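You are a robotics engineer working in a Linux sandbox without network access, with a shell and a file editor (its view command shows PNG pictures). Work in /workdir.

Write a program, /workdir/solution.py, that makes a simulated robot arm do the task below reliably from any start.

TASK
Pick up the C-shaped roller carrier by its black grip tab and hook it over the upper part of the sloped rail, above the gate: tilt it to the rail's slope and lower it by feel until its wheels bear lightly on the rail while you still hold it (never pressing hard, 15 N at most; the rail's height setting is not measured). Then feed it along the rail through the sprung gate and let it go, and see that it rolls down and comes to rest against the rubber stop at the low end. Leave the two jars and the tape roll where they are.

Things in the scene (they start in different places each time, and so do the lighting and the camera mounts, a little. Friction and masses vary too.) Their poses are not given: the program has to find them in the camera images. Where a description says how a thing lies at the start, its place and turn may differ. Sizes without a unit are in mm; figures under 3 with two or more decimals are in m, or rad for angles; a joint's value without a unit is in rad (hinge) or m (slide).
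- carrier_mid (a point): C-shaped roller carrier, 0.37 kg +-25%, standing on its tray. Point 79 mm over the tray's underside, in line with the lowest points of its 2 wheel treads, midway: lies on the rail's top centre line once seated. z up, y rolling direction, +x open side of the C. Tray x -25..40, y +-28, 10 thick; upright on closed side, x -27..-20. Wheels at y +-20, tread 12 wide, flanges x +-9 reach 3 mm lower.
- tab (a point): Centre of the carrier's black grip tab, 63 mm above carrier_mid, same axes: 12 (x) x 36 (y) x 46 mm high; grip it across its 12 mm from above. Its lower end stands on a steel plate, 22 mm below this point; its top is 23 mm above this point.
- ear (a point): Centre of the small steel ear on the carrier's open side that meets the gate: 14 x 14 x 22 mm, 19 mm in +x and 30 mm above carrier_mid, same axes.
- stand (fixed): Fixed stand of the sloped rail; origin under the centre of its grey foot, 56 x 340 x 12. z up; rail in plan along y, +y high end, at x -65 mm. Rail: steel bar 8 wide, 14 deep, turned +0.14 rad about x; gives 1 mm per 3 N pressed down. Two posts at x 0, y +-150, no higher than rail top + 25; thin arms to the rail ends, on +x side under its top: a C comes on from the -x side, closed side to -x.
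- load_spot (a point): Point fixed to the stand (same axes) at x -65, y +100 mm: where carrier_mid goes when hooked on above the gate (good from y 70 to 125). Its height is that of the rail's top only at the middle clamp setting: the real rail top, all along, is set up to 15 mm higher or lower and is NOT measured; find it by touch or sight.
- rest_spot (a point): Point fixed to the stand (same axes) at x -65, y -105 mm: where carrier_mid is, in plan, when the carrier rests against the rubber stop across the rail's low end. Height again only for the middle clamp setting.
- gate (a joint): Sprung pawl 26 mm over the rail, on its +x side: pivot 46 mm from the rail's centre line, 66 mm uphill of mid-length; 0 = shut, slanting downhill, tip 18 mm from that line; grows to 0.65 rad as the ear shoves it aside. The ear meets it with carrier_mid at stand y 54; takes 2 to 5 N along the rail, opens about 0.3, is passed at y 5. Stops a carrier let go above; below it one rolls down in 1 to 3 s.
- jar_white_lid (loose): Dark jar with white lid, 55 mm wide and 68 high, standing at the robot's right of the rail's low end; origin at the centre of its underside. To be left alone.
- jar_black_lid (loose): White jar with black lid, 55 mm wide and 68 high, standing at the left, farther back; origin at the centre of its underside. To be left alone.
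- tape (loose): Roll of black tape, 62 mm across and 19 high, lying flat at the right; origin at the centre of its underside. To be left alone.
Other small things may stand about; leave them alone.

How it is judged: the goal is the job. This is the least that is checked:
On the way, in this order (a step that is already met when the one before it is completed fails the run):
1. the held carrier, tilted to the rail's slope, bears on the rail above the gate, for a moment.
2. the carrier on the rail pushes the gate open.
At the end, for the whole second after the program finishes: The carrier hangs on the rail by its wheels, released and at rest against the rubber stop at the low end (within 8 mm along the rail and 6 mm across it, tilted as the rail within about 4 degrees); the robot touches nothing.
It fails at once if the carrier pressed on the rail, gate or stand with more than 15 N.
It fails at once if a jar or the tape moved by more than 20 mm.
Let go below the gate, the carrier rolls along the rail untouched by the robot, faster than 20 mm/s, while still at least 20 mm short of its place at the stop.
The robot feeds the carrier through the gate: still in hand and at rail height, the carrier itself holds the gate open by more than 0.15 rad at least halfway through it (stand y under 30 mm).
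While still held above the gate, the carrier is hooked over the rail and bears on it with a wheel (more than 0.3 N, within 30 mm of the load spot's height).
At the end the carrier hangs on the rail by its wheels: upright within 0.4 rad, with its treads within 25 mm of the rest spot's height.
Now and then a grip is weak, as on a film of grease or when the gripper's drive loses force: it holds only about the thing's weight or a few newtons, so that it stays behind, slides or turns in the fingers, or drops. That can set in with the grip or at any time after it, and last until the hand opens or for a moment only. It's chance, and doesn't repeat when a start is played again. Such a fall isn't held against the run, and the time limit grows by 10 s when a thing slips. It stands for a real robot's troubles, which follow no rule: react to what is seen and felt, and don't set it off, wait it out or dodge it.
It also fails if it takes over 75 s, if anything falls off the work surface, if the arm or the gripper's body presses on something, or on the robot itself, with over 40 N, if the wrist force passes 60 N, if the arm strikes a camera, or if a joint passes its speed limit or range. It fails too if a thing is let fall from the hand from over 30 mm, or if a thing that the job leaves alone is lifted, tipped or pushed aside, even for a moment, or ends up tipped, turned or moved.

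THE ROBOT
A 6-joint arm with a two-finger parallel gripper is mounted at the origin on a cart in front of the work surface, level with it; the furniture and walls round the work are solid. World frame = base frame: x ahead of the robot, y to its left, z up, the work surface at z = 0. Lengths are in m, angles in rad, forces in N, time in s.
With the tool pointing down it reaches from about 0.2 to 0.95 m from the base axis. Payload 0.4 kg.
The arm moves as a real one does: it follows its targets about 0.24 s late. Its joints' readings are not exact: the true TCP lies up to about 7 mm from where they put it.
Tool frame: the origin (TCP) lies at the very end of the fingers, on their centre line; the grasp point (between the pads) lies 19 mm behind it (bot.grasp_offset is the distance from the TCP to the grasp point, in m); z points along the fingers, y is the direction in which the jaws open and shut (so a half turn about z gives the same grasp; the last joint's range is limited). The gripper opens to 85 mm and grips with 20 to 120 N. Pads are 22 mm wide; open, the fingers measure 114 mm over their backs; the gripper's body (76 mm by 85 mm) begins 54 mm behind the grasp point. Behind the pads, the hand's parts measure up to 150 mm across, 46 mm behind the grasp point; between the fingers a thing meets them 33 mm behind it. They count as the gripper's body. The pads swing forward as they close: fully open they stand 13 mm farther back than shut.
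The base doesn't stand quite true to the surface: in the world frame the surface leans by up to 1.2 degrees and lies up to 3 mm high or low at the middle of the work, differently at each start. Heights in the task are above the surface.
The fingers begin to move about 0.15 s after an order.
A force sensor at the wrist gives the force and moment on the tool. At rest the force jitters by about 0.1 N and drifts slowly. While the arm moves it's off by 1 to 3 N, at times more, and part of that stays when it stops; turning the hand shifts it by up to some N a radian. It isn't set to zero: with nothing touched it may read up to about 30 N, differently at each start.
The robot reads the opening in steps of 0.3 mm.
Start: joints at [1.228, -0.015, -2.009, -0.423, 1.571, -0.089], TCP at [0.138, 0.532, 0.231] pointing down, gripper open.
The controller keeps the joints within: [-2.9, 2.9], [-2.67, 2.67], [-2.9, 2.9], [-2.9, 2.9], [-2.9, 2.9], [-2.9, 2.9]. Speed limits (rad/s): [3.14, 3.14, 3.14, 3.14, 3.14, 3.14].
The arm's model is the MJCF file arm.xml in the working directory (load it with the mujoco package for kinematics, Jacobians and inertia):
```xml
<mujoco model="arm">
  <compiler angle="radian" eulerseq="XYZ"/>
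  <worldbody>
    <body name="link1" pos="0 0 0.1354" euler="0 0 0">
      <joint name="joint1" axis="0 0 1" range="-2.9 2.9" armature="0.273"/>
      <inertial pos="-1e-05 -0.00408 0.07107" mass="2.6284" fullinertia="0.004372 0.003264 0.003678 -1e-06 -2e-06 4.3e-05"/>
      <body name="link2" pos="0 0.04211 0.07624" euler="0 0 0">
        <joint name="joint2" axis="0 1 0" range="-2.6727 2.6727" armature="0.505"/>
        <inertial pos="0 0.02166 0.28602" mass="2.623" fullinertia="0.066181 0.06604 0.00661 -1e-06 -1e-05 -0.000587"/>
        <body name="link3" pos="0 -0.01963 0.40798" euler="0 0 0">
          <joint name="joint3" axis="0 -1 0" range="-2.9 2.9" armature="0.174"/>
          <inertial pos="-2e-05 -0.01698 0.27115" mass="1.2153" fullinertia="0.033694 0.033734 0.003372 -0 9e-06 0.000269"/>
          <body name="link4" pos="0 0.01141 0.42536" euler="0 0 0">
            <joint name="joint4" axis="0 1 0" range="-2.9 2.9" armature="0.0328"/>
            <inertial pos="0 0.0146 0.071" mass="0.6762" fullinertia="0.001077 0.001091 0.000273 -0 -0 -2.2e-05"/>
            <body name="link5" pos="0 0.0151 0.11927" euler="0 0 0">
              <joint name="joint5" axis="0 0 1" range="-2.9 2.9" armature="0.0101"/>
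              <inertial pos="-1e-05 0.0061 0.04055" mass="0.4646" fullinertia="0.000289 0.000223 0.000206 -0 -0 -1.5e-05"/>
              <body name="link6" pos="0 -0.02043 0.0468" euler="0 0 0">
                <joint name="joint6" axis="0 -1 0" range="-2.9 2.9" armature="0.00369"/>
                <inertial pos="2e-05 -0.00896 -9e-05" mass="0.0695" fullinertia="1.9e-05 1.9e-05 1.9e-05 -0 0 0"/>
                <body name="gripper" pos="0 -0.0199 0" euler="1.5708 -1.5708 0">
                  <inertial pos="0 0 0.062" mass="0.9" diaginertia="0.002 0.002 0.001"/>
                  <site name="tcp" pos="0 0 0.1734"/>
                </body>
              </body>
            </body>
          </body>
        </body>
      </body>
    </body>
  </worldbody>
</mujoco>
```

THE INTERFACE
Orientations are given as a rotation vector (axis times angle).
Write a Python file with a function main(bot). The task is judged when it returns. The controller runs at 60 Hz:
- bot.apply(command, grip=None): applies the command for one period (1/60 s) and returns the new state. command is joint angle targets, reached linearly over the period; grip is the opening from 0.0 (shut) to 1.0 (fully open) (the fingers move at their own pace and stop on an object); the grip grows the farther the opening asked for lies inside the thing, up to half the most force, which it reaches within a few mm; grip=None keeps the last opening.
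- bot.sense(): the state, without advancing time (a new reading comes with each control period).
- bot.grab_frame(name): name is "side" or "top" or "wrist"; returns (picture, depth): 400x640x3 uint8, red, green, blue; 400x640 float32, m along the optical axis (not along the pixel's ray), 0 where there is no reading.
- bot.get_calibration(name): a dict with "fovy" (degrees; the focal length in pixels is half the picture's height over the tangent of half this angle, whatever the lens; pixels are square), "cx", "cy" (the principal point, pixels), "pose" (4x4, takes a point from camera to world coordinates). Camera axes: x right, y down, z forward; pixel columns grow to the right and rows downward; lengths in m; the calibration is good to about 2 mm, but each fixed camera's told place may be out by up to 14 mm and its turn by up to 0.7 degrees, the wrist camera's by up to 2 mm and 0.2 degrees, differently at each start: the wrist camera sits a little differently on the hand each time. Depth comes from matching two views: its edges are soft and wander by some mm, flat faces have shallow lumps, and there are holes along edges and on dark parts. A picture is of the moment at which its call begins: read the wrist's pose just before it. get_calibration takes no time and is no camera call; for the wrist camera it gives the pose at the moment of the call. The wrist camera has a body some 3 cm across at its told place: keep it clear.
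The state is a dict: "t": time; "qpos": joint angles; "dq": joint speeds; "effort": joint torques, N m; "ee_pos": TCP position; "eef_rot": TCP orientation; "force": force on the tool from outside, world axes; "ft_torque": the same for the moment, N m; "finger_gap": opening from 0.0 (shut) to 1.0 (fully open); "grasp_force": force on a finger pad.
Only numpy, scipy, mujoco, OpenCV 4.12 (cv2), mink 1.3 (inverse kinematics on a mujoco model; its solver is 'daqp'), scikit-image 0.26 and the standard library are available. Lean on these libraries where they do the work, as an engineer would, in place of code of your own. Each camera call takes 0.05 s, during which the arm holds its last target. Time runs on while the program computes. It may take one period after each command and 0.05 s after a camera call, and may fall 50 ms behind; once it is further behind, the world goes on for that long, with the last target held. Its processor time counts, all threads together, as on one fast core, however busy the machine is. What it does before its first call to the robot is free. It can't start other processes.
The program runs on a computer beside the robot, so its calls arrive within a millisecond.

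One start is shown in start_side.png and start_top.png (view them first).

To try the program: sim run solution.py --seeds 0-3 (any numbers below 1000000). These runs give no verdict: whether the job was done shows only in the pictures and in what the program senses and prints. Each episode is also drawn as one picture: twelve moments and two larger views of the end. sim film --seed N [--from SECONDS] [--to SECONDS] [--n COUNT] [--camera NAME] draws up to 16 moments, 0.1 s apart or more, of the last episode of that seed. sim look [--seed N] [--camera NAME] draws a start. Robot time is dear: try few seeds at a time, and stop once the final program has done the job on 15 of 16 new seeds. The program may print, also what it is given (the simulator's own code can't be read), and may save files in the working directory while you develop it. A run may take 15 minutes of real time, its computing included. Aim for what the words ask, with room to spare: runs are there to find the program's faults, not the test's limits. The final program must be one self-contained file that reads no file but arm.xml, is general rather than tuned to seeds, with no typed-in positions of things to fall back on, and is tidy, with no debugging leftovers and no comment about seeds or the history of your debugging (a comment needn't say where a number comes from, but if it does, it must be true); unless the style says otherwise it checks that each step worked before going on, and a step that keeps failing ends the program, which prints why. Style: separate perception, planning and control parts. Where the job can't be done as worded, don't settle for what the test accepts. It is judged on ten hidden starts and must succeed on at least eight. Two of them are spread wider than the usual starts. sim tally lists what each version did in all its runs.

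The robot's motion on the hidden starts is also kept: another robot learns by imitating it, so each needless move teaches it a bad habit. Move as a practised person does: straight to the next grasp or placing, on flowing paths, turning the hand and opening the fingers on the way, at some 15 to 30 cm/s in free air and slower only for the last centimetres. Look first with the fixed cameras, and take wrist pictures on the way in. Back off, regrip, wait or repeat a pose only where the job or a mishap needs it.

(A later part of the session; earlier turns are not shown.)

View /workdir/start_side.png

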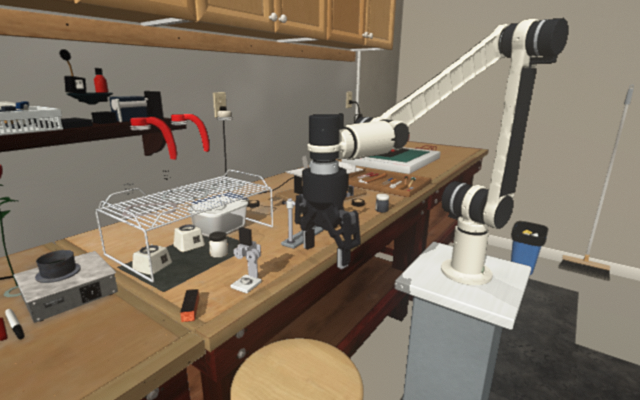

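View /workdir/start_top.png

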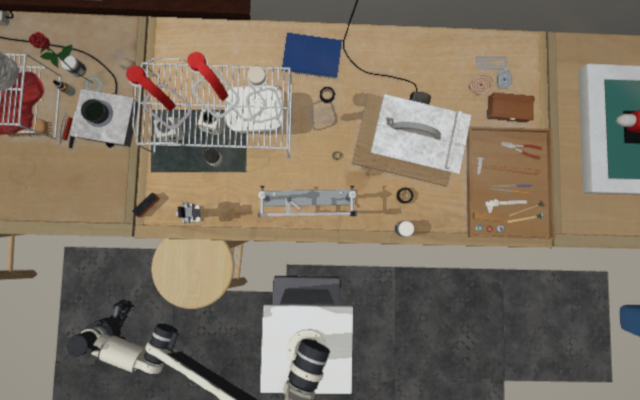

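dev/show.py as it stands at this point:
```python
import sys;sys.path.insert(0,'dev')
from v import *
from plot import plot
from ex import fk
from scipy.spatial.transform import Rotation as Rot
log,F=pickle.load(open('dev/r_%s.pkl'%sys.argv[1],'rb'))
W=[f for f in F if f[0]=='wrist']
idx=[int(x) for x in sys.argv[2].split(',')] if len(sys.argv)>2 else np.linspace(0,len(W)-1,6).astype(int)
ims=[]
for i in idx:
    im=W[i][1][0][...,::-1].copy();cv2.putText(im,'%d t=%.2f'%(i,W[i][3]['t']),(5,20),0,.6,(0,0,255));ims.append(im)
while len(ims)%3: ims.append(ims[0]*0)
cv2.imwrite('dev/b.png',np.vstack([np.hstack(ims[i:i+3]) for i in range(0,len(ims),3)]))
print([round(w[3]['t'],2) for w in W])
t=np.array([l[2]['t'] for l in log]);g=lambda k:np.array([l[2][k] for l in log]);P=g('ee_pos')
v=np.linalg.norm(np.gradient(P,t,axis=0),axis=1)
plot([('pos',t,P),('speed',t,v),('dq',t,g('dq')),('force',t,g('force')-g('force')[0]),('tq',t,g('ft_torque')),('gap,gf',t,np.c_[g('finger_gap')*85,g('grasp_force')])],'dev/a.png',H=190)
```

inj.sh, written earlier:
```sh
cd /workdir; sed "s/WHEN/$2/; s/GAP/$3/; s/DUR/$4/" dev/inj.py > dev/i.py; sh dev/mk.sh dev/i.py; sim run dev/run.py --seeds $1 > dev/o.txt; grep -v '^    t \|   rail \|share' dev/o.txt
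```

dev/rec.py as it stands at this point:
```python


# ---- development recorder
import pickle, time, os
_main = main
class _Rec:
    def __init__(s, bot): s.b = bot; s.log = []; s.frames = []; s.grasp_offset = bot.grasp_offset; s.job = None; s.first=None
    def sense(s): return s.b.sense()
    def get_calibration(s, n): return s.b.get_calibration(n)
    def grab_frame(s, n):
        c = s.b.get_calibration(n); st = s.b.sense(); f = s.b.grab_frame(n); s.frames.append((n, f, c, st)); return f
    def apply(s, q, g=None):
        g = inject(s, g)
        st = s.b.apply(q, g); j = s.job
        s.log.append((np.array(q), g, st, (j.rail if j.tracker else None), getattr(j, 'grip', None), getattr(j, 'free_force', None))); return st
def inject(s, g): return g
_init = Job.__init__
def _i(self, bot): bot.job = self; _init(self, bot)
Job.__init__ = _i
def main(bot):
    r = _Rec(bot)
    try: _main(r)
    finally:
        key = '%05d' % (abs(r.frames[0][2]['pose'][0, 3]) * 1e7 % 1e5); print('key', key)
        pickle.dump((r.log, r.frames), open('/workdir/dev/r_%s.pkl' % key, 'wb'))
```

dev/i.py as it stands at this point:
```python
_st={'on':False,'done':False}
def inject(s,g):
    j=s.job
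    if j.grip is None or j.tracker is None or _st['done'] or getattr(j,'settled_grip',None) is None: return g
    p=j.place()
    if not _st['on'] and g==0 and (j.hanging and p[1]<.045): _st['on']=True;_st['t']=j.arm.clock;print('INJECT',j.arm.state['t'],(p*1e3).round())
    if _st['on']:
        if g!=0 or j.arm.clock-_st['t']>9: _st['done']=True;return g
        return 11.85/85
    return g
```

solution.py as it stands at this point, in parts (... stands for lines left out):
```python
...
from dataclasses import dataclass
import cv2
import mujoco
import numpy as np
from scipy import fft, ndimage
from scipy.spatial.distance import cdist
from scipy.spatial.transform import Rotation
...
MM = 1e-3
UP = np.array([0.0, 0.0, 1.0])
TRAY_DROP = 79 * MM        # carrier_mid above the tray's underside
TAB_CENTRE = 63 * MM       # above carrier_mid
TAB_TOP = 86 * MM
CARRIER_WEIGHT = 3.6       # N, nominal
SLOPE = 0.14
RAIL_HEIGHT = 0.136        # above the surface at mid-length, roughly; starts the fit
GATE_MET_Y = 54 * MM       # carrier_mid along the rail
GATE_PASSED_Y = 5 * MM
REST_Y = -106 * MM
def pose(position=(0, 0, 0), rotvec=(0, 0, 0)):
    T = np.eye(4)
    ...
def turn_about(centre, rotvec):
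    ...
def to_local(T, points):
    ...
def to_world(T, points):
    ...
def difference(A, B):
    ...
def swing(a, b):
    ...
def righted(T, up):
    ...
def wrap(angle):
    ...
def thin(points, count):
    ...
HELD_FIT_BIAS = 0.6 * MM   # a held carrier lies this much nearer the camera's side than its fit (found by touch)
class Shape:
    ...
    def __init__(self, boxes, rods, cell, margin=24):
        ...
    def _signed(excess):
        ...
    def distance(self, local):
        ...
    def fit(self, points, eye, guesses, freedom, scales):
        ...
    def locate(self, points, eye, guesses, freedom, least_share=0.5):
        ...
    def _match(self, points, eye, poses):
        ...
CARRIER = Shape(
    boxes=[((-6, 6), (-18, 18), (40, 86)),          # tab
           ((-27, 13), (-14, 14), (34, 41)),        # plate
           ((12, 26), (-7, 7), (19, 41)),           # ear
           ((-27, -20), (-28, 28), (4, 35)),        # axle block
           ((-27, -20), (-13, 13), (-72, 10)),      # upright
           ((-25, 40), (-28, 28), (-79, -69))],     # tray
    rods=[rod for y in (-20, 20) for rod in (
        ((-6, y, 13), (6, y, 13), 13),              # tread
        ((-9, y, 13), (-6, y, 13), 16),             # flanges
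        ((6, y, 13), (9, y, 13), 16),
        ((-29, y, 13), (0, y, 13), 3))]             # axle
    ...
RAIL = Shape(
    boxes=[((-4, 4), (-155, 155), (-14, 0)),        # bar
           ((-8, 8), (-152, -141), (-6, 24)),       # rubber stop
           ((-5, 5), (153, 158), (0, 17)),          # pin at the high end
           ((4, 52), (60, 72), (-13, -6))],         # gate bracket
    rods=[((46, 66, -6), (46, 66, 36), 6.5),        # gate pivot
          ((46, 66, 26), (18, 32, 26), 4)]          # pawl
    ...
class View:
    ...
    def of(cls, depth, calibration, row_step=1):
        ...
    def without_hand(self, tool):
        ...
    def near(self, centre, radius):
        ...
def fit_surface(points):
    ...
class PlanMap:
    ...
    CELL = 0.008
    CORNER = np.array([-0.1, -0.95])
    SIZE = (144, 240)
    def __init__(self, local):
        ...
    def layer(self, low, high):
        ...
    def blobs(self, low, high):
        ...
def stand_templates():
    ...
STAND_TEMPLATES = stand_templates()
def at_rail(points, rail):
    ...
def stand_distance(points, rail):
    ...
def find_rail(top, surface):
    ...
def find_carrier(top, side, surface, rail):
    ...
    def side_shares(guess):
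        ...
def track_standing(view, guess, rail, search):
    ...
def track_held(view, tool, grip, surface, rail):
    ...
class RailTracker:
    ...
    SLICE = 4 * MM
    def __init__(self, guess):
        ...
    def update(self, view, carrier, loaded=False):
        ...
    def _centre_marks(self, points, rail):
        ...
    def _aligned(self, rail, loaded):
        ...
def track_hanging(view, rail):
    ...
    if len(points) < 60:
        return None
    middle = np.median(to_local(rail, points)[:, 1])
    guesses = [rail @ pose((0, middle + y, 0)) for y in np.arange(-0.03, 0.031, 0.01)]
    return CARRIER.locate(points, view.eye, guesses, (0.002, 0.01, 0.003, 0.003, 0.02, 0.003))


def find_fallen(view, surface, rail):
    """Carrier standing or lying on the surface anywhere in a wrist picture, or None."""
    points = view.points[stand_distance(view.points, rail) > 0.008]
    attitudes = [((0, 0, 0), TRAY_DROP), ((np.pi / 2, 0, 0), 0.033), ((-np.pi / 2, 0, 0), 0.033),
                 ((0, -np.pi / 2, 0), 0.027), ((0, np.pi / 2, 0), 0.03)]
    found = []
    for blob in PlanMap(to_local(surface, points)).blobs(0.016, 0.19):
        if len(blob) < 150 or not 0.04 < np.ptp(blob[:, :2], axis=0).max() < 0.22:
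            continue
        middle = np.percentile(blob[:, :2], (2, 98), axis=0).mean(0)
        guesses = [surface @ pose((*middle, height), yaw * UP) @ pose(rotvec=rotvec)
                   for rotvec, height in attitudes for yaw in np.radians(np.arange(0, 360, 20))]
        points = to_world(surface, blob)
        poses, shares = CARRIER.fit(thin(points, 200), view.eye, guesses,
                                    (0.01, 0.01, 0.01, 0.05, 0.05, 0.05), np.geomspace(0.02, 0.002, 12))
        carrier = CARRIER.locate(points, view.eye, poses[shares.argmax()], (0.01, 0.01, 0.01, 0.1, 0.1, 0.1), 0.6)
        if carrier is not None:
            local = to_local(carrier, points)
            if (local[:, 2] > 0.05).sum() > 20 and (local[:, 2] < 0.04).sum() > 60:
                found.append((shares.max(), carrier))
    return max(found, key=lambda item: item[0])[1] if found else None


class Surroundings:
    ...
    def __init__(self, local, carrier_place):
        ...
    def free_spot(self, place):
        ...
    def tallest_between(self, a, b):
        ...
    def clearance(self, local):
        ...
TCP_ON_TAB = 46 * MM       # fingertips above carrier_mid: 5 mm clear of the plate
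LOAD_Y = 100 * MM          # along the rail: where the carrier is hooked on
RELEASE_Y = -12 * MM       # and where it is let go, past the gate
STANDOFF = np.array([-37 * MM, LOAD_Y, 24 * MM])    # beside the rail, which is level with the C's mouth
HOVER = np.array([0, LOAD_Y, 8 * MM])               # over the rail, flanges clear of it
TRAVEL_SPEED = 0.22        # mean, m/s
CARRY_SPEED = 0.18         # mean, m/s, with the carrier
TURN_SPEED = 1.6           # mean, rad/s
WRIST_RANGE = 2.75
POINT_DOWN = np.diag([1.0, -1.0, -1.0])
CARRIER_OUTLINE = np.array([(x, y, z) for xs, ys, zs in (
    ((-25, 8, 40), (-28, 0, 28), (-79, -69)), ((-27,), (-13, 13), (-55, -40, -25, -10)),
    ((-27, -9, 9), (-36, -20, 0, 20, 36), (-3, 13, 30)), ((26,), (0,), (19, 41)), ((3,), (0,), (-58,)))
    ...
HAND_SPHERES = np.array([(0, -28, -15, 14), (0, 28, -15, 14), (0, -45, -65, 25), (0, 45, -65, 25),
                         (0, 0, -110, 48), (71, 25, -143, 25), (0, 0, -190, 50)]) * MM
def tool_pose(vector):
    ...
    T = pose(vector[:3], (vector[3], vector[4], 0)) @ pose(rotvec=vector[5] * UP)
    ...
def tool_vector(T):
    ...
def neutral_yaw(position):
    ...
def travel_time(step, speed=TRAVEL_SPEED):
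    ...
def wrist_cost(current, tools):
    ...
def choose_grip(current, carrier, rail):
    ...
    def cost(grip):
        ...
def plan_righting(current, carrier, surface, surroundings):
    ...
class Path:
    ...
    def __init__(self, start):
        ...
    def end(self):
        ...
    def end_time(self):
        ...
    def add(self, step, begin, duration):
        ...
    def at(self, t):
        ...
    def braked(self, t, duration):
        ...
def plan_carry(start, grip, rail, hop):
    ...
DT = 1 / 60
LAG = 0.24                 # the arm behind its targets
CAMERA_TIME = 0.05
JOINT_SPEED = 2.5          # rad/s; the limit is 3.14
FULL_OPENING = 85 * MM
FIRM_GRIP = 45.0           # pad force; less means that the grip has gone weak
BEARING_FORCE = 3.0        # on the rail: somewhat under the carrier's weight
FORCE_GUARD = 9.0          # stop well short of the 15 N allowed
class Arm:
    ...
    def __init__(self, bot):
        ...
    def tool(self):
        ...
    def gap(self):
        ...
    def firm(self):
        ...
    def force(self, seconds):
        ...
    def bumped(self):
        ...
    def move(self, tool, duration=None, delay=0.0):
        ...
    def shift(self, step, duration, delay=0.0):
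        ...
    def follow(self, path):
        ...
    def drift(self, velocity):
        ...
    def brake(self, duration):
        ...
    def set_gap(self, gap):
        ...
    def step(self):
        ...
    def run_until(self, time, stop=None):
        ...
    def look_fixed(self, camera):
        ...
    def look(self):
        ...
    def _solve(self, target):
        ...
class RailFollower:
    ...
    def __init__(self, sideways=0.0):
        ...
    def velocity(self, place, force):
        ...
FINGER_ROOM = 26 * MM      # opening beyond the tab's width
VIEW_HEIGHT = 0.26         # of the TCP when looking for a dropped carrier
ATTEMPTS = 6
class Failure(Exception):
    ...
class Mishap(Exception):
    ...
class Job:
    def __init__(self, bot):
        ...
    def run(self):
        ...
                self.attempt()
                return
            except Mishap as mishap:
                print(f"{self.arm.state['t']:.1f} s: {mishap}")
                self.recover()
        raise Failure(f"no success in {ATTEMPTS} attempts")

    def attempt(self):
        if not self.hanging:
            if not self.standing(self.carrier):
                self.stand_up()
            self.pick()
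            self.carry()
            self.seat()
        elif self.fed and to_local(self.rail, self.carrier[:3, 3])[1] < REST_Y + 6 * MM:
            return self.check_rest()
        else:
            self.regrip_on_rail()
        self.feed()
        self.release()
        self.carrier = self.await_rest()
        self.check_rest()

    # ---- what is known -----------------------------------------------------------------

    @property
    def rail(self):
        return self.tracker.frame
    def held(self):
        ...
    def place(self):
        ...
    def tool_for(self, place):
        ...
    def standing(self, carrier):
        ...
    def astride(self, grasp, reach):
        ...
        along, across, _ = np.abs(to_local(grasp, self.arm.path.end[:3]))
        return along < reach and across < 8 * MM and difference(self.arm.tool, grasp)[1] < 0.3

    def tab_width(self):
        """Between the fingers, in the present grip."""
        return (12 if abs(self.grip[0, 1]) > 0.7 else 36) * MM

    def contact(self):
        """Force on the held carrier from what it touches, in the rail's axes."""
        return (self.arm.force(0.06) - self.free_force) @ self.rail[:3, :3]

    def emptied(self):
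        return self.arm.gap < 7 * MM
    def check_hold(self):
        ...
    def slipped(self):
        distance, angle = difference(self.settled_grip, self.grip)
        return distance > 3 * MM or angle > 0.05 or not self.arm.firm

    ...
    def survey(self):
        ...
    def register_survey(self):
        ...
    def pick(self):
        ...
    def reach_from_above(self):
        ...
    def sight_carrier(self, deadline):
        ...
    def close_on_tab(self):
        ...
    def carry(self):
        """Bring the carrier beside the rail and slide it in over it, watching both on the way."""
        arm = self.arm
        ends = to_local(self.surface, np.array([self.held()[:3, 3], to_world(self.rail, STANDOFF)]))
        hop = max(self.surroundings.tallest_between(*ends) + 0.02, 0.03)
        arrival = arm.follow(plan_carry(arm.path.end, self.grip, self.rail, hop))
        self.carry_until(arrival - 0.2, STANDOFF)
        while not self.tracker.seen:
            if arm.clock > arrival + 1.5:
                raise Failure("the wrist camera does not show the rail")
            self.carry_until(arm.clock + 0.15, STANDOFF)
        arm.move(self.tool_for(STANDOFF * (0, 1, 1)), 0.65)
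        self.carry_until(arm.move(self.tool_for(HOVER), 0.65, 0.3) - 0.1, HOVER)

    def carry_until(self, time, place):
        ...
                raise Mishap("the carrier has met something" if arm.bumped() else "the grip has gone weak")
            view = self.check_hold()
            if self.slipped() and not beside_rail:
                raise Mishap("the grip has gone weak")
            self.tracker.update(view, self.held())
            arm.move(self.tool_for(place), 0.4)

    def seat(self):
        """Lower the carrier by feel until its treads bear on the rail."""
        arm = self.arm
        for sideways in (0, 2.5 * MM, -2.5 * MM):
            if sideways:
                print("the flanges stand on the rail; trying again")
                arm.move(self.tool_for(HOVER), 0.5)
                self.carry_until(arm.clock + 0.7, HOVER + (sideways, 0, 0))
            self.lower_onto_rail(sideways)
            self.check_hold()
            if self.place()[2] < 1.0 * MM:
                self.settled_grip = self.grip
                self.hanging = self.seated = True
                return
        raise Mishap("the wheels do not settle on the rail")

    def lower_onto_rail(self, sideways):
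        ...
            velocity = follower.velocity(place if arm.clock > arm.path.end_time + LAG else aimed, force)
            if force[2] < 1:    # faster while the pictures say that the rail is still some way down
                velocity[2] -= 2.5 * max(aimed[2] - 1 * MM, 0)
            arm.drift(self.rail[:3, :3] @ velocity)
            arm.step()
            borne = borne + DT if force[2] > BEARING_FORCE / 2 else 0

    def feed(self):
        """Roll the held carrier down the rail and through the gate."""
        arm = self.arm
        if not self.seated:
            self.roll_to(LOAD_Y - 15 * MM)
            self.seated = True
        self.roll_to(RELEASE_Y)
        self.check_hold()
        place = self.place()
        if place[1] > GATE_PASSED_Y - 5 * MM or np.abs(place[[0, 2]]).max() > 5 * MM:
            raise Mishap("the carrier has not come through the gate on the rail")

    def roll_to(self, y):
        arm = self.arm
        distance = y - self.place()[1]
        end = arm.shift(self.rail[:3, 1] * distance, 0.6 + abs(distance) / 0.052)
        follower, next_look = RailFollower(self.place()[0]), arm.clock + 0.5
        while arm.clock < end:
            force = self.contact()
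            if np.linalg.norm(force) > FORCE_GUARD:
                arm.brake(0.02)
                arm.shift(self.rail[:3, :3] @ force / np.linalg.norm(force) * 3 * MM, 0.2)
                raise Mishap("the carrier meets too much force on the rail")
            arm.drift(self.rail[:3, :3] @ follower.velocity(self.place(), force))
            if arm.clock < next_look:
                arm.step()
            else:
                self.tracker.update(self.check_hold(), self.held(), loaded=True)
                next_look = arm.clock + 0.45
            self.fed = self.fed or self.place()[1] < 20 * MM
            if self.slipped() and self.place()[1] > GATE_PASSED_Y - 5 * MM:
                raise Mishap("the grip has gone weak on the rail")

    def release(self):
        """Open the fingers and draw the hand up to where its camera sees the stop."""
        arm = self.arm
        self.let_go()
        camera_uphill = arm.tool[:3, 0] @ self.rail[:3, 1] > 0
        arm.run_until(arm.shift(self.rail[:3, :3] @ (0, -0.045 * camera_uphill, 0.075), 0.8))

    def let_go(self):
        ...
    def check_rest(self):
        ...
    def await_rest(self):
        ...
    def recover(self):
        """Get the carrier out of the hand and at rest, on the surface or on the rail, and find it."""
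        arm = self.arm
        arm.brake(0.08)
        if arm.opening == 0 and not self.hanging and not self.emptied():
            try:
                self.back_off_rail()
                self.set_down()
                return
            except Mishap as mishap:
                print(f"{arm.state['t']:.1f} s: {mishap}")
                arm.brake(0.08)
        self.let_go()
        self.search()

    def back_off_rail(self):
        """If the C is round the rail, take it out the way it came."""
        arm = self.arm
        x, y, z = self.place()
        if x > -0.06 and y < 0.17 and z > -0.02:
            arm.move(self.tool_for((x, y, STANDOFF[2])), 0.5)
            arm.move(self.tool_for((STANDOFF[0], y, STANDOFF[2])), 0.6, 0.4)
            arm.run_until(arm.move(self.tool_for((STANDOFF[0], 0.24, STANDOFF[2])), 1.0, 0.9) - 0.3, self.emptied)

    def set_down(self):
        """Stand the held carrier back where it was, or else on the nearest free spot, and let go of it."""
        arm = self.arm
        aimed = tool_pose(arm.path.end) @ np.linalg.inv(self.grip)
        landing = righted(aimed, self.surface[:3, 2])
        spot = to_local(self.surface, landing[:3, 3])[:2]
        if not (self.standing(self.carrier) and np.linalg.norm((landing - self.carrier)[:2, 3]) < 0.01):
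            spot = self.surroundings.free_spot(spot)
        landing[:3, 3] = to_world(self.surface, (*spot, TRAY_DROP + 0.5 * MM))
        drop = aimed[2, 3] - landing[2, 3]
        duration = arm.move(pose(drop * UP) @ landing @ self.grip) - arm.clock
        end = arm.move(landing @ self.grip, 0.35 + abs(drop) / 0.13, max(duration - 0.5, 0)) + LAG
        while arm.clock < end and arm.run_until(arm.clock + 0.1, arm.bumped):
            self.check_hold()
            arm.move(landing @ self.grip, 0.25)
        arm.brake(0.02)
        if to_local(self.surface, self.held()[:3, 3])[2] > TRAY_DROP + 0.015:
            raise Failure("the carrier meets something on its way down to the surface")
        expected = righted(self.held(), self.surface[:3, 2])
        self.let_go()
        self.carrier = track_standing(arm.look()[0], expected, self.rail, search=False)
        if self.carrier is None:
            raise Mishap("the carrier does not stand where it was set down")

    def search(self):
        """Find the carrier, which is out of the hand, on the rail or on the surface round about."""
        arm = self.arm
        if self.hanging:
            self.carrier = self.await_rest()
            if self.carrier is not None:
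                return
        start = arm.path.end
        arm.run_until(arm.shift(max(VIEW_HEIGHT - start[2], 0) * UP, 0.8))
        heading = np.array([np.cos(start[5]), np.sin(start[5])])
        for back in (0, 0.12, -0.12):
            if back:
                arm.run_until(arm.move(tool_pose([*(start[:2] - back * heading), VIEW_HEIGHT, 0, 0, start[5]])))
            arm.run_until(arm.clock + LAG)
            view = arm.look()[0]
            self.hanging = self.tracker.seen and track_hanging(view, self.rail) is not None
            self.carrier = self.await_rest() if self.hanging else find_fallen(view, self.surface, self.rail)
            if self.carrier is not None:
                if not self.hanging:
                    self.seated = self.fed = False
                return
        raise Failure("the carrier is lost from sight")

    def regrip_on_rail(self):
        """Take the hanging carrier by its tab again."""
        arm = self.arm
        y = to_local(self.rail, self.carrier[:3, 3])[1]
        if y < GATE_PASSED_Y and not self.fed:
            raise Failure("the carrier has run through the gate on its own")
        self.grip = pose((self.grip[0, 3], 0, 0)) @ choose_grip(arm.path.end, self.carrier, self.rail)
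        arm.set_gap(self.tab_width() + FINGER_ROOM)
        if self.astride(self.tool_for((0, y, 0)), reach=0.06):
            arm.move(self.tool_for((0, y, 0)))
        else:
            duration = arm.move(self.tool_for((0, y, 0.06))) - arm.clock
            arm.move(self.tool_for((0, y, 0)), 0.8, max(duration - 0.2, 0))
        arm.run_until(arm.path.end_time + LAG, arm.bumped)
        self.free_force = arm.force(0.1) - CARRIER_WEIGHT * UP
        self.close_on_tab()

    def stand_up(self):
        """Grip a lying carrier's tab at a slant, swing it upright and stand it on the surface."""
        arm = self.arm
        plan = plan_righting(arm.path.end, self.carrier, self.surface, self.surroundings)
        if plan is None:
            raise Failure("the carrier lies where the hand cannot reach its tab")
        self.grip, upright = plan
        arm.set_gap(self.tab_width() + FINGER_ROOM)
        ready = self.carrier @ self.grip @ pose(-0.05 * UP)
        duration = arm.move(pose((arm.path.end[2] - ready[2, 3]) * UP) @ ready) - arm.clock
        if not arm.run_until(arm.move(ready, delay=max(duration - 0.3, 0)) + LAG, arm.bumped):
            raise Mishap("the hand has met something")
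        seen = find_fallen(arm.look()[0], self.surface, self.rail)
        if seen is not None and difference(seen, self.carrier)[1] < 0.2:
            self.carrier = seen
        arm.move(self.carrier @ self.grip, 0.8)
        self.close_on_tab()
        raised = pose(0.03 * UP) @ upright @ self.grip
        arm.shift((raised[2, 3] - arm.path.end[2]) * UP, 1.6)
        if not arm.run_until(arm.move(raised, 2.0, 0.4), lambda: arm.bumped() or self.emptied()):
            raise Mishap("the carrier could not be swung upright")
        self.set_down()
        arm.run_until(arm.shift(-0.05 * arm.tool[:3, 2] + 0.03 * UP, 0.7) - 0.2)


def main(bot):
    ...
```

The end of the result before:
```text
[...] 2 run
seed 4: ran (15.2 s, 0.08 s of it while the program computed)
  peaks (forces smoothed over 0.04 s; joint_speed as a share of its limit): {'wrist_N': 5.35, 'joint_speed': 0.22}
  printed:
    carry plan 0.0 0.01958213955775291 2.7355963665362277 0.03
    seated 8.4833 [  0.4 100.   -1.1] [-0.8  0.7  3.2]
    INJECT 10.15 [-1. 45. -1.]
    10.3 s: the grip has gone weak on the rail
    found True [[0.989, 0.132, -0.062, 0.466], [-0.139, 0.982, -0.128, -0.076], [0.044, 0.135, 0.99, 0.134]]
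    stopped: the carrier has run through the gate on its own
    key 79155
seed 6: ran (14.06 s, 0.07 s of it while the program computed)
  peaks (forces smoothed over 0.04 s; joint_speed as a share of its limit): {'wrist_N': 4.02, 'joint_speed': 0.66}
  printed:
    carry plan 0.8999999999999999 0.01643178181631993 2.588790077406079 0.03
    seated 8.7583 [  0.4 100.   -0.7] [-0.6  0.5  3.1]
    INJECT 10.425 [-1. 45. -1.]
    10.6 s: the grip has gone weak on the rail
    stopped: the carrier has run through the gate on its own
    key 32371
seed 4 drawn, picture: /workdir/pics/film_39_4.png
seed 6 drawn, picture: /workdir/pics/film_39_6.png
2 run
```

```bash
cd /workdir; python - <<'E'
s=open('dev/src.py').read()
def rep(a,b):
    global s
    assert s.count(a)==1,(s.count(a),a)
    s=s.replace(a,b)
rep('''    def roll_to(self, y):
''','''    def roll_to(self, y):
        """Roll the held carrier along the rail.

        A weak grip ends a downhill stroke, unless the carrier is already well into the gate.
        """
''')
rep('''            self.fed = self.fed or self.place()[1] < 20 * MM
            if self.slipped() and self.place()[1] > GATE_PASSED_Y - 5 * MM:
''','''            self.fed = self.fed or self.place()[1] < 20 * MM
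            if distance < 0 and self.place()[1] > 36 * MM and self.slipped():
''')
rep('''        if arm.opening == 0 and not self.hanging and not self.emptied():
            try:
                self.back_off_rail()
                self.set_down()
                return
''','''        if arm.opening == 0 and not self.emptied():
            try:
                if not self.hanging:
                    self.back_off_rail()
                    return self.set_down()
                self.back_out_of_gate()
''')
rep('''    def back_off_rail(self):''','''    def back_out_of_gate(self):
        """Let go inside the gate, the carrier could run on by itself; above it, the gate holds it."""
        self.arm.run_until(self.arm.clock + LAG + 0.1)
        self.check_hold()
        if GATE_PASSED_Y + 5 * MM < self.place()[1] < GATE_MET_Y - 3 * MM:
            self.roll_to(GATE_MET_Y + 4 * MM)
            self.fed = False

    def back_off_rail(self):''')
open('dev/src.py','w').write(s)
r=open('dev/rec.py').read()
r=r.replace("s.frames.append((n, f, c, st))","s.frames.append((n, (f[0], f[1].astype('f2') if 0 else f[1]), c, st))").replace("pickle.dump((r.log, r.frames), open('/workdir/dev/r_%s.pkl' % key, 'wb'))","pickle.dump((r.log, r.frames if len(r.frames) < 33 else r.frames[:2] + r.frames[-30:]), open('/workdir/dev/r_%s.pkl' % key, 'wb'))")
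open('dev/rec.py','w').write(r)
E
sh dev/inj.sh 4,6 'j.hanging and p[1]<.052' 11.85 9;  grep -A12 INJECT dev/o.txt | grep -v 'rail [0-9]'; sh dev/inj.sh 1 'j.hanging and p[1]<.075' 11.85 9; grep -A28 INJECT dev/o.txt | grep -v 'rail [0-9]'
```

```text
seed 4: ran (18.85 s, 0.17 s of it while the program computed)
  peaks (forces smoothed over 0.04 s; joint_speed as a share of its limit): {'wrist_N': 6.42, 'joint_speed': 0.42}
  printed:
    carry plan 0.0 0.0195791396146626 2.735725418996017 0.03
    seated 8.4583 [  0.4 100.2  -1.1] [-0.8  0.7  3.2]
    INJECT 10.075 [-1. 49. -1.]
    10.2 s: the grip has gone weak on the rail
    found False [[0.007, 0.251, -0.968, 0.836], [0.029, 0.968, 0.251, -0.196], [1.0, -0.03, -0.001, 0.042]]
    stopped: the carrier lies where the hand cannot reach its tab
    key 79155
seed 6: ran (18.64 s, 0.07 s of it while the program computed)
  peaks (forces smoothed over 0.04 s; joint_speed as a share of its limit): {'wrist_N': 4.34, 'joint_speed': 0.66}
  printed:
    carry plan 0.8999999999999999 0.01643178181631993 2.588790077406079 0.03
    seated 8.7583 [  0.4 100.   -0.7] [-0.6  0.5  3.1]
    INJECT 10.375 [-1. 48. -1.]
    10.5 s: the grip has gone weak on the rail
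    rest 17.2917 [   0.  -105.4   -0.5] [0.1 1.  0. ]
    done: the carrier hangs on the rail, at rest against the stop
    key 32371
seed 4 drawn, picture: /workdir/pics/film_41_4.png
seed 6 drawn, picture: /workdir/pics/film_41_6.png
2 run
    INJECT 10.075 [-1. 49. -1.]
    10.2 s: the grip has gone weak on the rail
    t 10.61 [ 0.7 18.2 -0.4] grip [-0.6  0.  46.8] slip [0.1 0.2] 6
    t 11.16 [ 0.7 20.9 -0.3] grip [-0.6  0.1 46.8] slip [0.1 0.3] 6
          share 459 [0.63]
    t 11.66 [ 1.3 14.7  5.5] grip [-0.6 11.8 47.8] slip [11.7 18.6] 6
          share 638 [0.65]
          share 3850 [0.25]
          share 191 [0.78]
          share 234 [0.56]
          share 521 [0.63]
--
    INJECT 10.375 [-1. 48. -1.]
    10.5 s: the grip has gone weak on the rail
    t 10.91 [-0.2 17.1 -0.2] grip [ 2.2 -0.3 46.8] slip [0.1 0. ] 6
    t 11.46 [-0.2 21.9 -0.9] grip [ 2.2 -0.3 46.8] slip [0.1 0.1] 6
    t 11.96 [-0.2 44.  -1. ] grip [ 2.3 -0.3 46.8] slip [0.2 0.1] 6
    t 13.93 [-0.1 53.4 -1.3] grip [ 2.5 -0.5 47.5] slip [0. 0.] 63
    t 14.47 [-0.3 46.7 -1.1] grip [ 2.6 -0.6 47.5] slip [0.1 0. ] 63
    t 14.97 [-0.6 23.3  0. ] grip [ 2.6 -0.6 47.4] slip [0.1 0. ] 62
    t 15.47 [-0.1 -1.2  0.2] grip [ 2.7 -0.6 47.4] slip [0.2 0. ] 62
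seed 1: ran (18.21 s, 0.07 s of it while the program computed)
  peaks (forces smoothed over 0.04 s; joint_speed as a share of its limit): {'wrist_N': 5.36, 'joint_speed': 0.73}
  printed:
    carry plan 1.3499999999999999 0.016862261858019024 3.460636891877699 0.03
    seated 9.975 [ 0.3 98.9 -0.7] [-0.4  0.1  2.3]
    INJECT 11.0917 [-0. 75. -2.]
    11.3 s: the grip has gone weak on the rail
    rest 16.8583 [   1.5 -105.9   -0.7] [ 0.2  1.3 -0. ]
    done: the carrier hangs on the rail, at rest against the stop
    key 10587
seed 1 drawn, picture: /workdir/pics/film_42_1.png
1 run
    INJECT 11.0917 [-0. 75. -2.]
    11.3 s: the grip has gone weak on the rail
    t 11.62 [-0.5 52.8 -1.5] grip [ 0.7  0.1 47. ] slip [0.1 0.1] 6
    t 13.53 [ 0.3 51.8 -1.8] grip [ 0.9 -2.2 47.9] slip [0. 0.] 63
    t 14.07 [-0.7 47.8 -2. ] grip [ 1.  -2.2 47.9] slip [0.2 0. ] 63
    t 14.57 [-1.6 22.8 -0.7] grip [ 1.1 -2.2 47.8] slip [0.2 0. ] 63
    t 15.07 [ 0.4  0.1 -0.1] grip [ 1.1 -2.2 47.8] slip [0.2 0. ] 62
    t 15.41 [  1.  -10.4  -0.2] grip [ 1.  -2.3 47.8] slip [0.2 0.1] 63
    rest 16.8583 [   1.5 -105.9   -0.7] [ 0.2  1.3 -0. ]
    done: the carrier hangs on the rail, at rest against the stop
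    key 10587
seed 1 drawn, picture: /workdir/pics/film_42_1.png
1 run
```

View /workdir/pics/film_41_4.png

```bash
cd /workdir; python dev/show.py 79155 -9,-8,-7,-6,-5,-4,-3,-2,-1
```

View /workdir/dev/b.png

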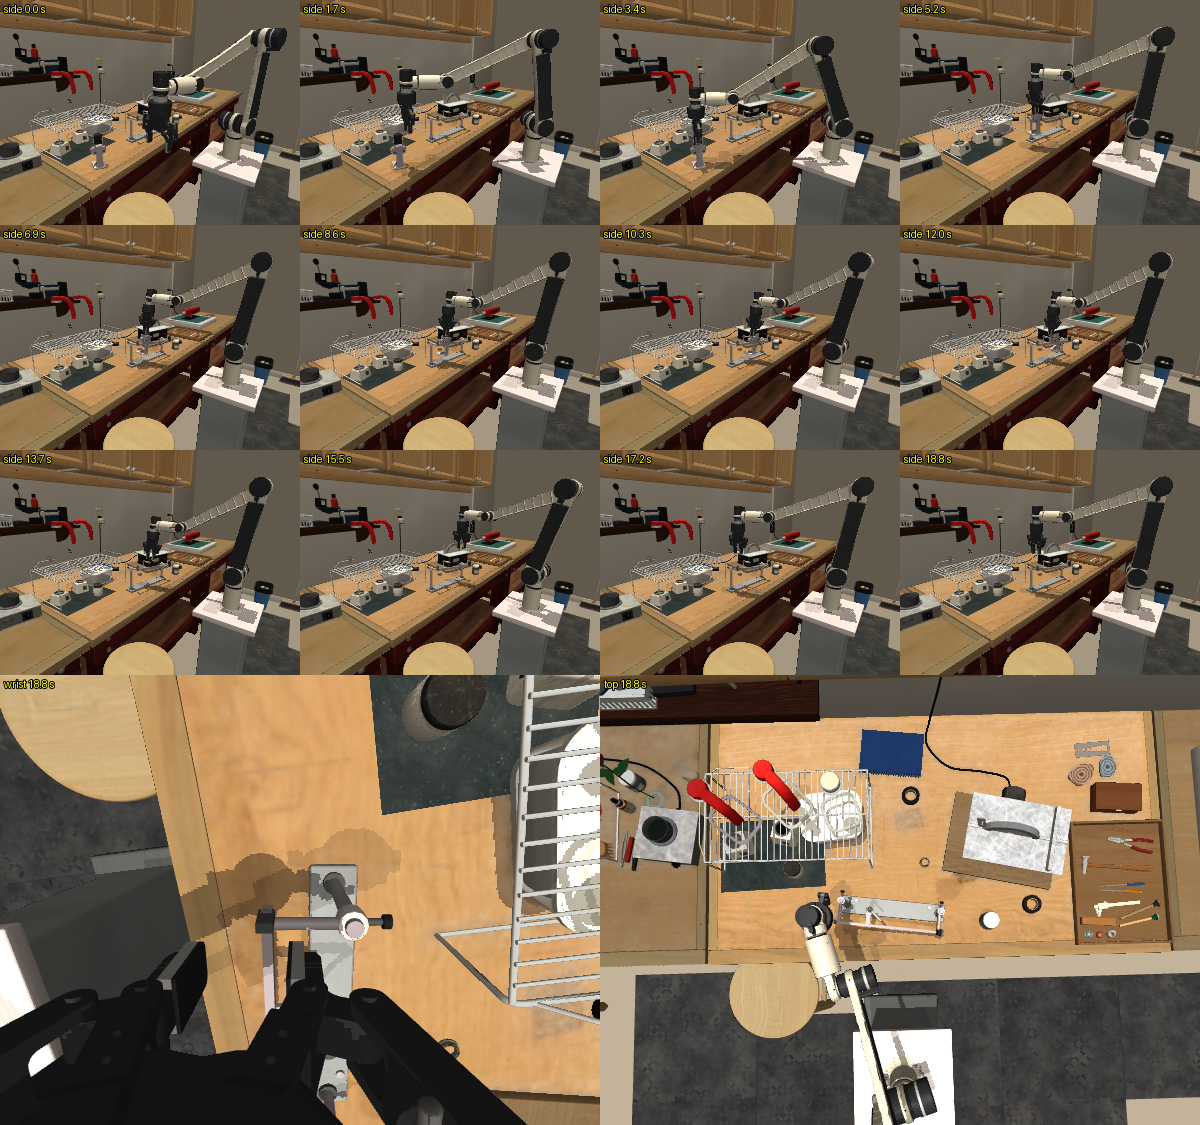

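```text
[1.36, 1.71, 2.06, 3.16, 3.46, 3.76, 4.06, 4.36, 4.66, 4.96, 5.26, 5.56, 5.74, 6.04, 6.34, 6.64, 8.46, 9.01, 9.51, 10.01, 10.61, 11.16, 11.66, 12.32, 12.62, 12.93, 13.22, 14.57, 15.72, 17.41]
```

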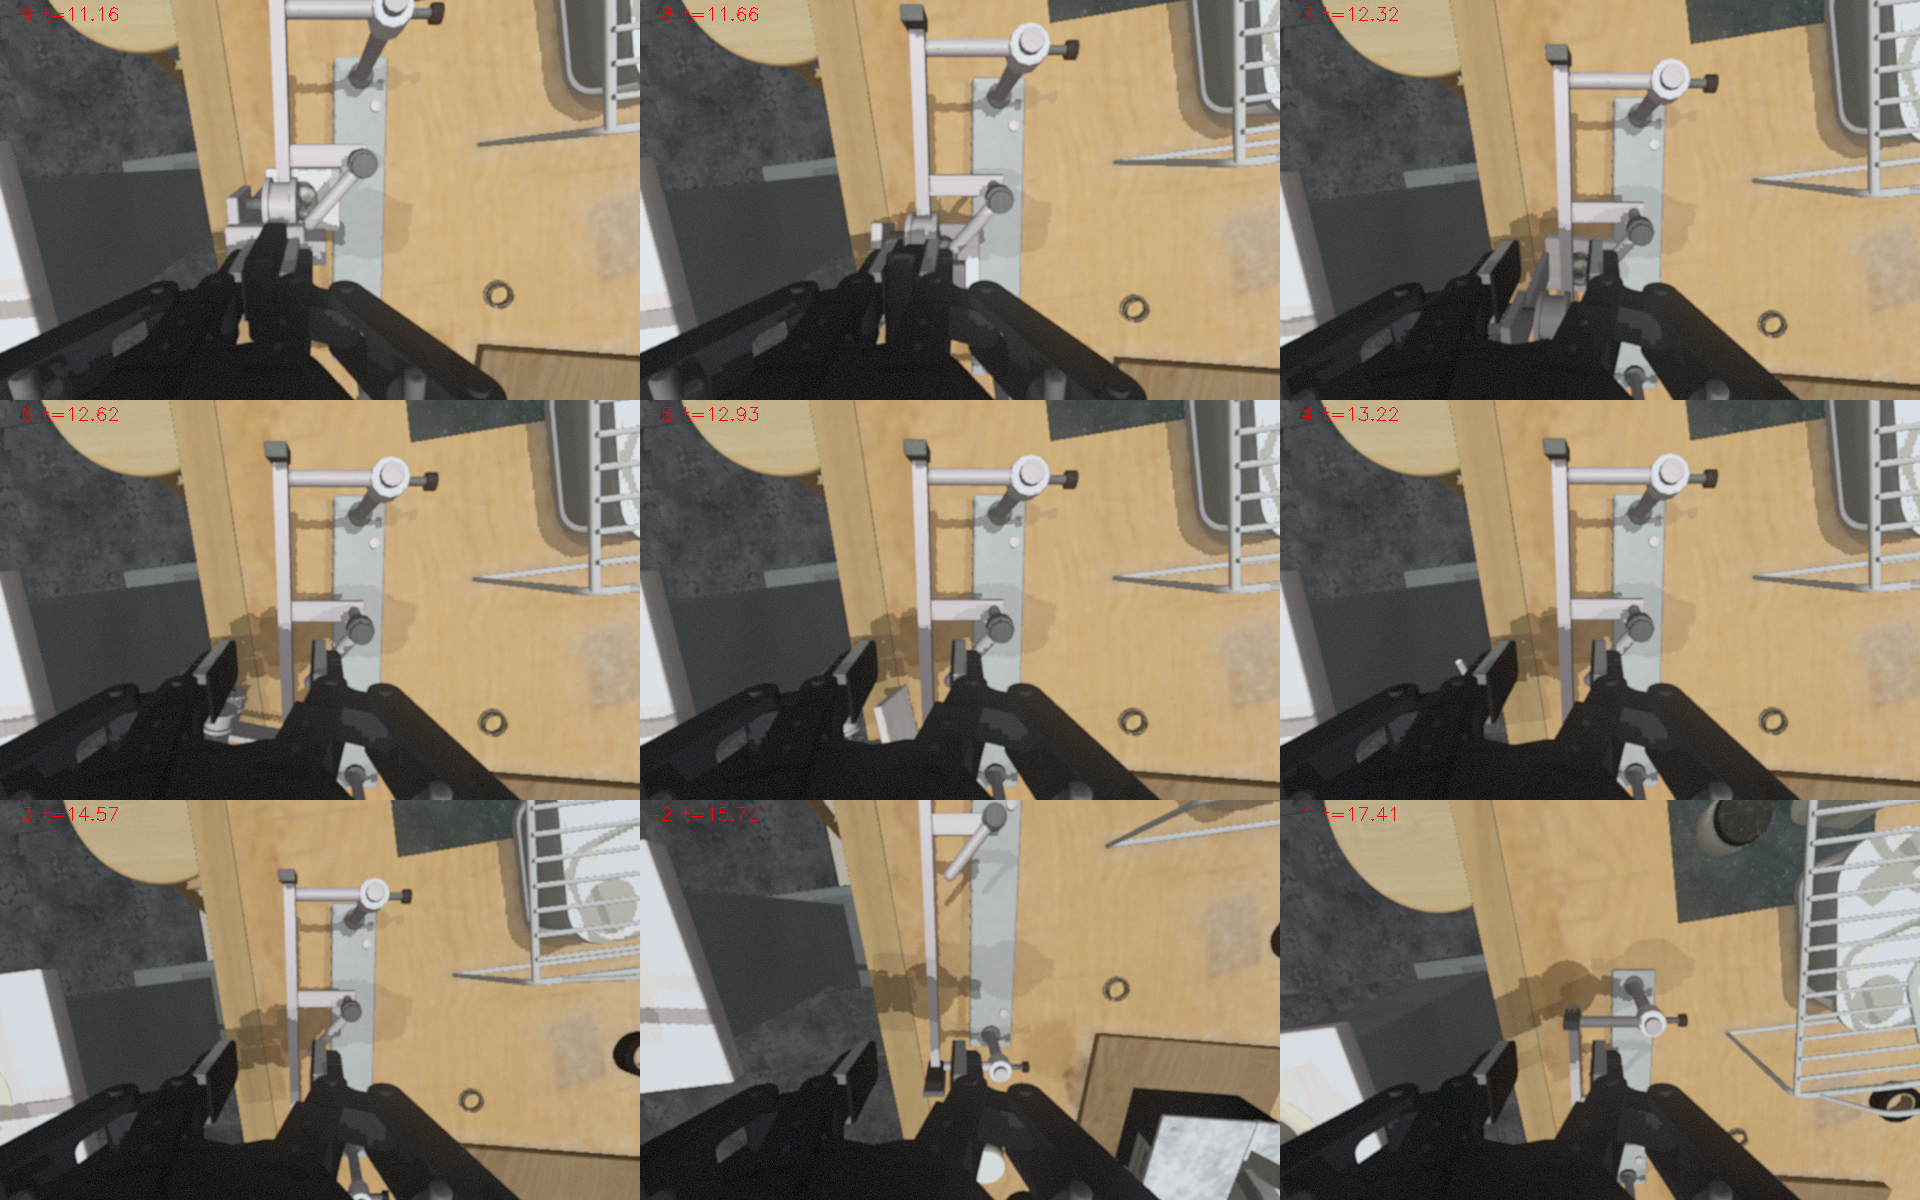

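```bash
cd /workdir; python - <<'E'
s=open('dev/src.py').read()
def rep(a,b):
    global s
    assert s.count(a)==1,(s.count(a),a)
    s=s.replace(a,b)
def between(a,b,new):
    global s
    i=s.index(a);j=s.index(b,i);s=s[:i]+new+s[j:]
between("    def back_out_of_gate","    def back_off_rail",'''    def square_on_rail(self):
        """Bring a carrier that has turned or lifted in the fingers back onto both wheels."""
        arm = self.arm
        for _ in range(4):
            arm.run_until(arm.path.end_time + LAG, arm.bumped)
            self.check_hold()
            if self.square():
                return
            arm.brake(0.02)
            arm.move(self.tool_for((0, self.place()[1], -0.5 * MM)), 0.5)
        raise Failure("the carrier will not sit squarely on the rail")

''')
rep("self.back_out_of_gate()","self.square_on_rail()")
rep('''    def contact(self):''','''    def square(self):
        """Whether the held carrier sits on the rail with both wheels."""
        distance, angle = difference(self.rail @ pose((0, self.place()[1], -1 * MM)), self.held())
        return distance < 3.5 * MM and angle < 0.05

    def contact(self):''')
between("    def feed(self):","    def release",'''    def feed(self):
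        """Roll the held carrier down the rail and through the gate."""
        if not self.seated:
            self.roll_to(LOAD_Y - 15 * MM)
            self.seated = True
        self.roll_to(RELEASE_Y)
        self.check_hold()
        if self.place()[1] > GATE_PASSED_Y - 5 * MM or not self.square():
            raise Mishap("the carrier has not come squarely through the gate")

    def roll_to(self, goal):
        """Roll the held carrier along the rail to this y.

        Too near the gate to stop above it, a weak grip is put up with for as long as the carrier follows.
        """
        arm = self.arm
        distance = goal - self.place()[1]
        end = arm.shift(self.rail[:3, 1] * distance, 0.6 + abs(distance) / 0.052)
        follower, last_look = RailFollower(self.place()[0]), arm.clock
        while arm.clock < end:
            place, force = self.place(), self.contact()
            if np.linalg.norm(force) > FORCE_GUARD:
                arm.brake(0.02)
                arm.shift(self.rail[:3, :3] @ force / np.linalg.norm(force) * 3 * MM, 0.2)
                raise Mishap("the carrier meets too much force on the rail")
            if (not arm.firm and place[1] > GATE_MET_Y + 15 * MM) or (self.slipped() and place[1] > GATE_PASSED_Y):
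                raise Mishap("the grip has gone weak on the rail")
            arm.drift(self.rail[:3, :3] @ follower.velocity(place, force))
            if arm.clock < last_look + (0.4 if arm.firm else 0.1):
                arm.step()
            else:
                self.tracker.update(self.check_hold(), self.held(), loaded=True)
                self.fed = self.fed or (self.place()[1] < 27 * MM and self.square())
                last_look = arm.clock

''')
rep("        return distance > 3 * MM or angle > 0.05 or not self.arm.firm\n","        return distance > 3 * MM or angle > 0.05\n")
rep('''        y = to_local(self.rail, self.carrier[:3, 3])[1]
        if y < GATE_PASSED_Y and not self.fed:
            raise Failure("the carrier has run through the gate on its own")
''','''        y = to_local(self.rail, self.carrier[:3, 3])[1]
''')
between("    def attempt(self):","        self.feed()",'''    def attempt(self):
        if not self.hanging:
            if not self.standing(self.carrier):
                self.stand_up()
            self.pick()
            self.carry()
            self.hook_on()
        elif self.fed and to_local(self.rail, self.carrier[:3, 3])[1] < REST_Y + 6 * MM:
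            return self.check_rest()
        else:
            self.regrip_on_rail()
            if self.place()[1] < GATE_MET_Y - 20 * MM and not self.fed:     # it ran into the gate unheld
                self.hanging = False
                self.unhook(LOAD_Y)
                self.hook_on()
''')
rep('''        """Bring the carrier beside the rail and slide it in over it, watching both on the way."""''','''        """Bring the carrier beside the rail, watching both on the way."""''')
rep('''        arm.move(self.tool_for(STANDOFF * (0, 1, 1)), 0.65)
        self.carry_until(arm.move(self.tool_for(HOVER), 0.65, 0.3) - 0.1, HOVER)
''','')
rep('''    def seat(self):
        """Lower the carrier by feel until its treads bear on the rail."""
        arm = self.arm
''','''    def hook_on(self):
        """Slide the C in over the rail and lower it by feel until its treads bear on it."""
        arm = self.arm
        arm.move(self.tool_for(STANDOFF * (0, 1, 1)), 0.65)
        self.carry_until(arm.move(self.tool_for(HOVER), 0.65, 0.3) - 0.1, HOVER)
''')
between("    def back_off_rail","    def set_down",'''    def unhook(self, goal):
        """Lift the C off the rail, draw it out sideways and take it along the rail to this y."""
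        arm = self.arm
        x, y, _ = self.place()
        arm.move(self.tool_for((x, y, HOVER[2] + 2 * MM)), 0.5)
        arm.move(self.tool_for((STANDOFF[0], y, HOVER[2] + 2 * MM)), 0.7, 0.45)
        end = arm.move(self.tool_for((STANDOFF[0], goal, STANDOFF[2])), delay=1.0)
        if not arm.run_until(end - 0.2, lambda: arm.bumped() or self.emptied()):
            raise Mishap("the carrier could not be taken off the rail")

''')
rep('''                if not self.hanging:
                    self.back_off_rail()
                    return self.set_down()
                self.square_on_rail()
''','''                if not self.hanging:
                    x, y, z = self.place()
                    if x > -0.06 and y < 0.17 and z > -0.02:
                        self.unhook(0.24)
                    return self.set_down()
                self.square_on_rail()
''')
rep('''def find_fallen(view, surface, rail):
    """Carrier standing or lying on the surface anywhere in a wrist picture, or None."""
    points = view.points[stand_distance(view.points, rail) > 0.008]
''','''def find_fallen(view, surface, rail, place):
    """Carrier standing or lying on the surface round about `place` in a wrist picture, or None."""
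    points = view.near(np.r_[place[:2], 0.05], 0.3)
    points = points[stand_distance(points, rail) > 0.008]
''')
rep("else find_fallen(view, self.surface, self.rail)","else find_fallen(view, self.surface, self.rail, start)")
rep("find_fallen(arm.look()[0], self.surface, self.rail)","find_fallen(arm.look()[0], self.surface, self.rail, self.carrier[:3, 3])")
rep("(0.01, 0.01, 0.01, 0.1, 0.1, 0.1), 0.6)","(0.01, 0.01, 0.01, 0.1, 0.1, 0.1), 0.65)")
open('dev/src.py','w').write(s)
E
sh dev/inj.sh 4,6 'j.hanging and p[1]<.07' 11.91 9;  grep -A12 INJECT dev/o.txt | grep -v 'rail [0-9]'; sh dev/inj.sh 10 'j.hanging and p[1]<.04' 13 9;  sh dev/inj.sh 11 'p[1]<.11 and abs(p[0])<.003' 14 .4
```

```text
seed 4: ran (14.06 s, 0.07 s of it while the program computed)
  peaks (forces smoothed over 0.04 s; joint_speed as a share of its limit): {'wrist_N': 5.35, 'joint_speed': 0.42}
  printed:
    carry plan 0.0 0.0195791396146626 2.735725418996017 0.03
    seated 8.4583 [  0.4 100.2  -1.1] [-0.8  0.7  3.2]
    INJECT 9.675 [-0. 69. -1.]
    rest 12.7083 [  -0.2 -105.1   -1.6] [ 0.3 -0.  -0.1]
    done: the carrier hangs on the rail, at rest against the stop
    key 79155
seed 6: ran (14.66 s, 0.07 s of it while the program computed)
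  peaks (forces smoothed over 0.04 s; joint_speed as a share of its limit): {'wrist_N': 4.02, 'joint_speed': 0.66}
  printed:
    carry plan 0.8999999999999999 0.01643178181631993 2.588790077406079 0.03
    seated 8.7583 [  0.4 100.   -0.7] [-0.6  0.5  3.1]
    INJECT 9.975 [-0. 69. -1.]
    rest 13.3083 [   1.6 -106.2   -0.4] [-0.1  0.7 -0. ]
    done: the carrier hangs on the rail, at rest against the stop
    key 32371
seed 4 drawn, picture: /workdir/pics/film_44_4.png
seed 6 drawn, picture: /workdir/pics/film_44_6.png
2 run
    INJECT 9.675 [-0. 69. -1.]
    t 9.81 [-0.4 61.6 -0.7] grip [-0.6  0.  46.9] slip [0. 0.] 60
    t 9.96 [-0.7 54.4 -0.9] grip [-0.5  0.2 46.9] slip [0.1 0.1] 3
    t 10.11 [-0.5 45.8 -0.8] grip [-0.5  0.2 46.9] slip [0.1 0.1] 4
    t 10.26 [ 0.1 34.8 -0.7] grip [-0.5  0.2 46.9] slip [0.1 0.1] 3
    t 10.41 [ 0.7 22.9 -0.6] grip [-0.5  0.2 46.9] slip [0.1 0. ] 4
    t 10.56 [ 0.8 14.5 -0.4] grip [-0.5  0.2 46.9] slip [0.1 0.1] 1
--
    INJECT 9.975 [-0. 69. -1.]
    t 10.11 [-0.3 61.8 -0.8] grip [ 2.2 -0.2 46.9] slip [0.  0.1] 60
    t 10.26 [-0.4 53.4 -0.9] grip [ 2.2 -0.2 46.8] slip [0.1 0.1] 3
    t 10.41 [-0.6 46.  -0.9] grip [ 2.4 -0.3 46.8] slip [0.1 0.2] 4
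    t 10.56 [-0.5 35.2 -0.5] grip [ 2.4 -0.2 46.8] slip [0.1 0.3] 3
    t 10.71 [-0.8 23.3 -0.1] grip [ 2.6 -0.3 46.8] slip [0.4 0.3] 4
    t 10.86 [-0.6 15.5 -0.3] grip [ 2.6 -0.4 46.8] slip [0.4 0.4] 4
seed 10: ran (28.93 s, 0.3 s of it while the program computed)
  peaks (forces smoothed over 0.04 s; joint_speed as a share of its limit): {'wrist_N': 31.7, 'joint_speed': 0.92}
  printed:
    carry plan 0.0 0.020387430302296464 2.130220602712923 0.03
    6.6 s: the carrier has met something
    6.6 s: the carrier could not be taken off the rail
    found False [[-0.963, -0.036, 0.269, 0.494], [0.271, -0.086, 0.959, 0.267], [-0.011, 0.996, 0.092, 0.043]]
    carry plan 1.05 0.016172299304206928 2.8076793803838718 0.03
    seated 23.3 [  0.3 100.3  -0.7] [-0.4  0.3  2.9]
    INJECT 25.05 [-1. 39. -1.]
    rest 27.5833 [   2.  -106.5   -0.8] [0.1 1.3 0.1]
    done: the carrier hangs on the rail, at rest against the stop
    key 12351
seed 10 drawn, picture: /workdir/pics/film_45_10.png
1 run
seed 11: ran (14.33 s, 0.08 s of it while the program computed)
  peaks (forces smoothed over 0.04 s; joint_speed as a share of its limit): {'wrist_N': 5.95, 'joint_speed': 0.63}
  printed:
    carry plan 0.6 0.01833981460466257 3.0498062045695473 0.03
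    INJECT 6.95 [ -3. 100.  15.]
    seated 7.4333 [-0.5 73.2 -0.8] [-0.6  0.1  2.8]
    7.4 s: the grip has gone weak on the rail
    7.8 s: the carrier has left the fingers
    rest 12.9833 [   0.8 -106.    -0.5] [-0.2  1.7 -0. ]
    done: the carrier hangs on the rail, at rest against the stop
    key 34748
seed 11 drawn, picture: /workdir/pics/film_46_11.png
1 run
```

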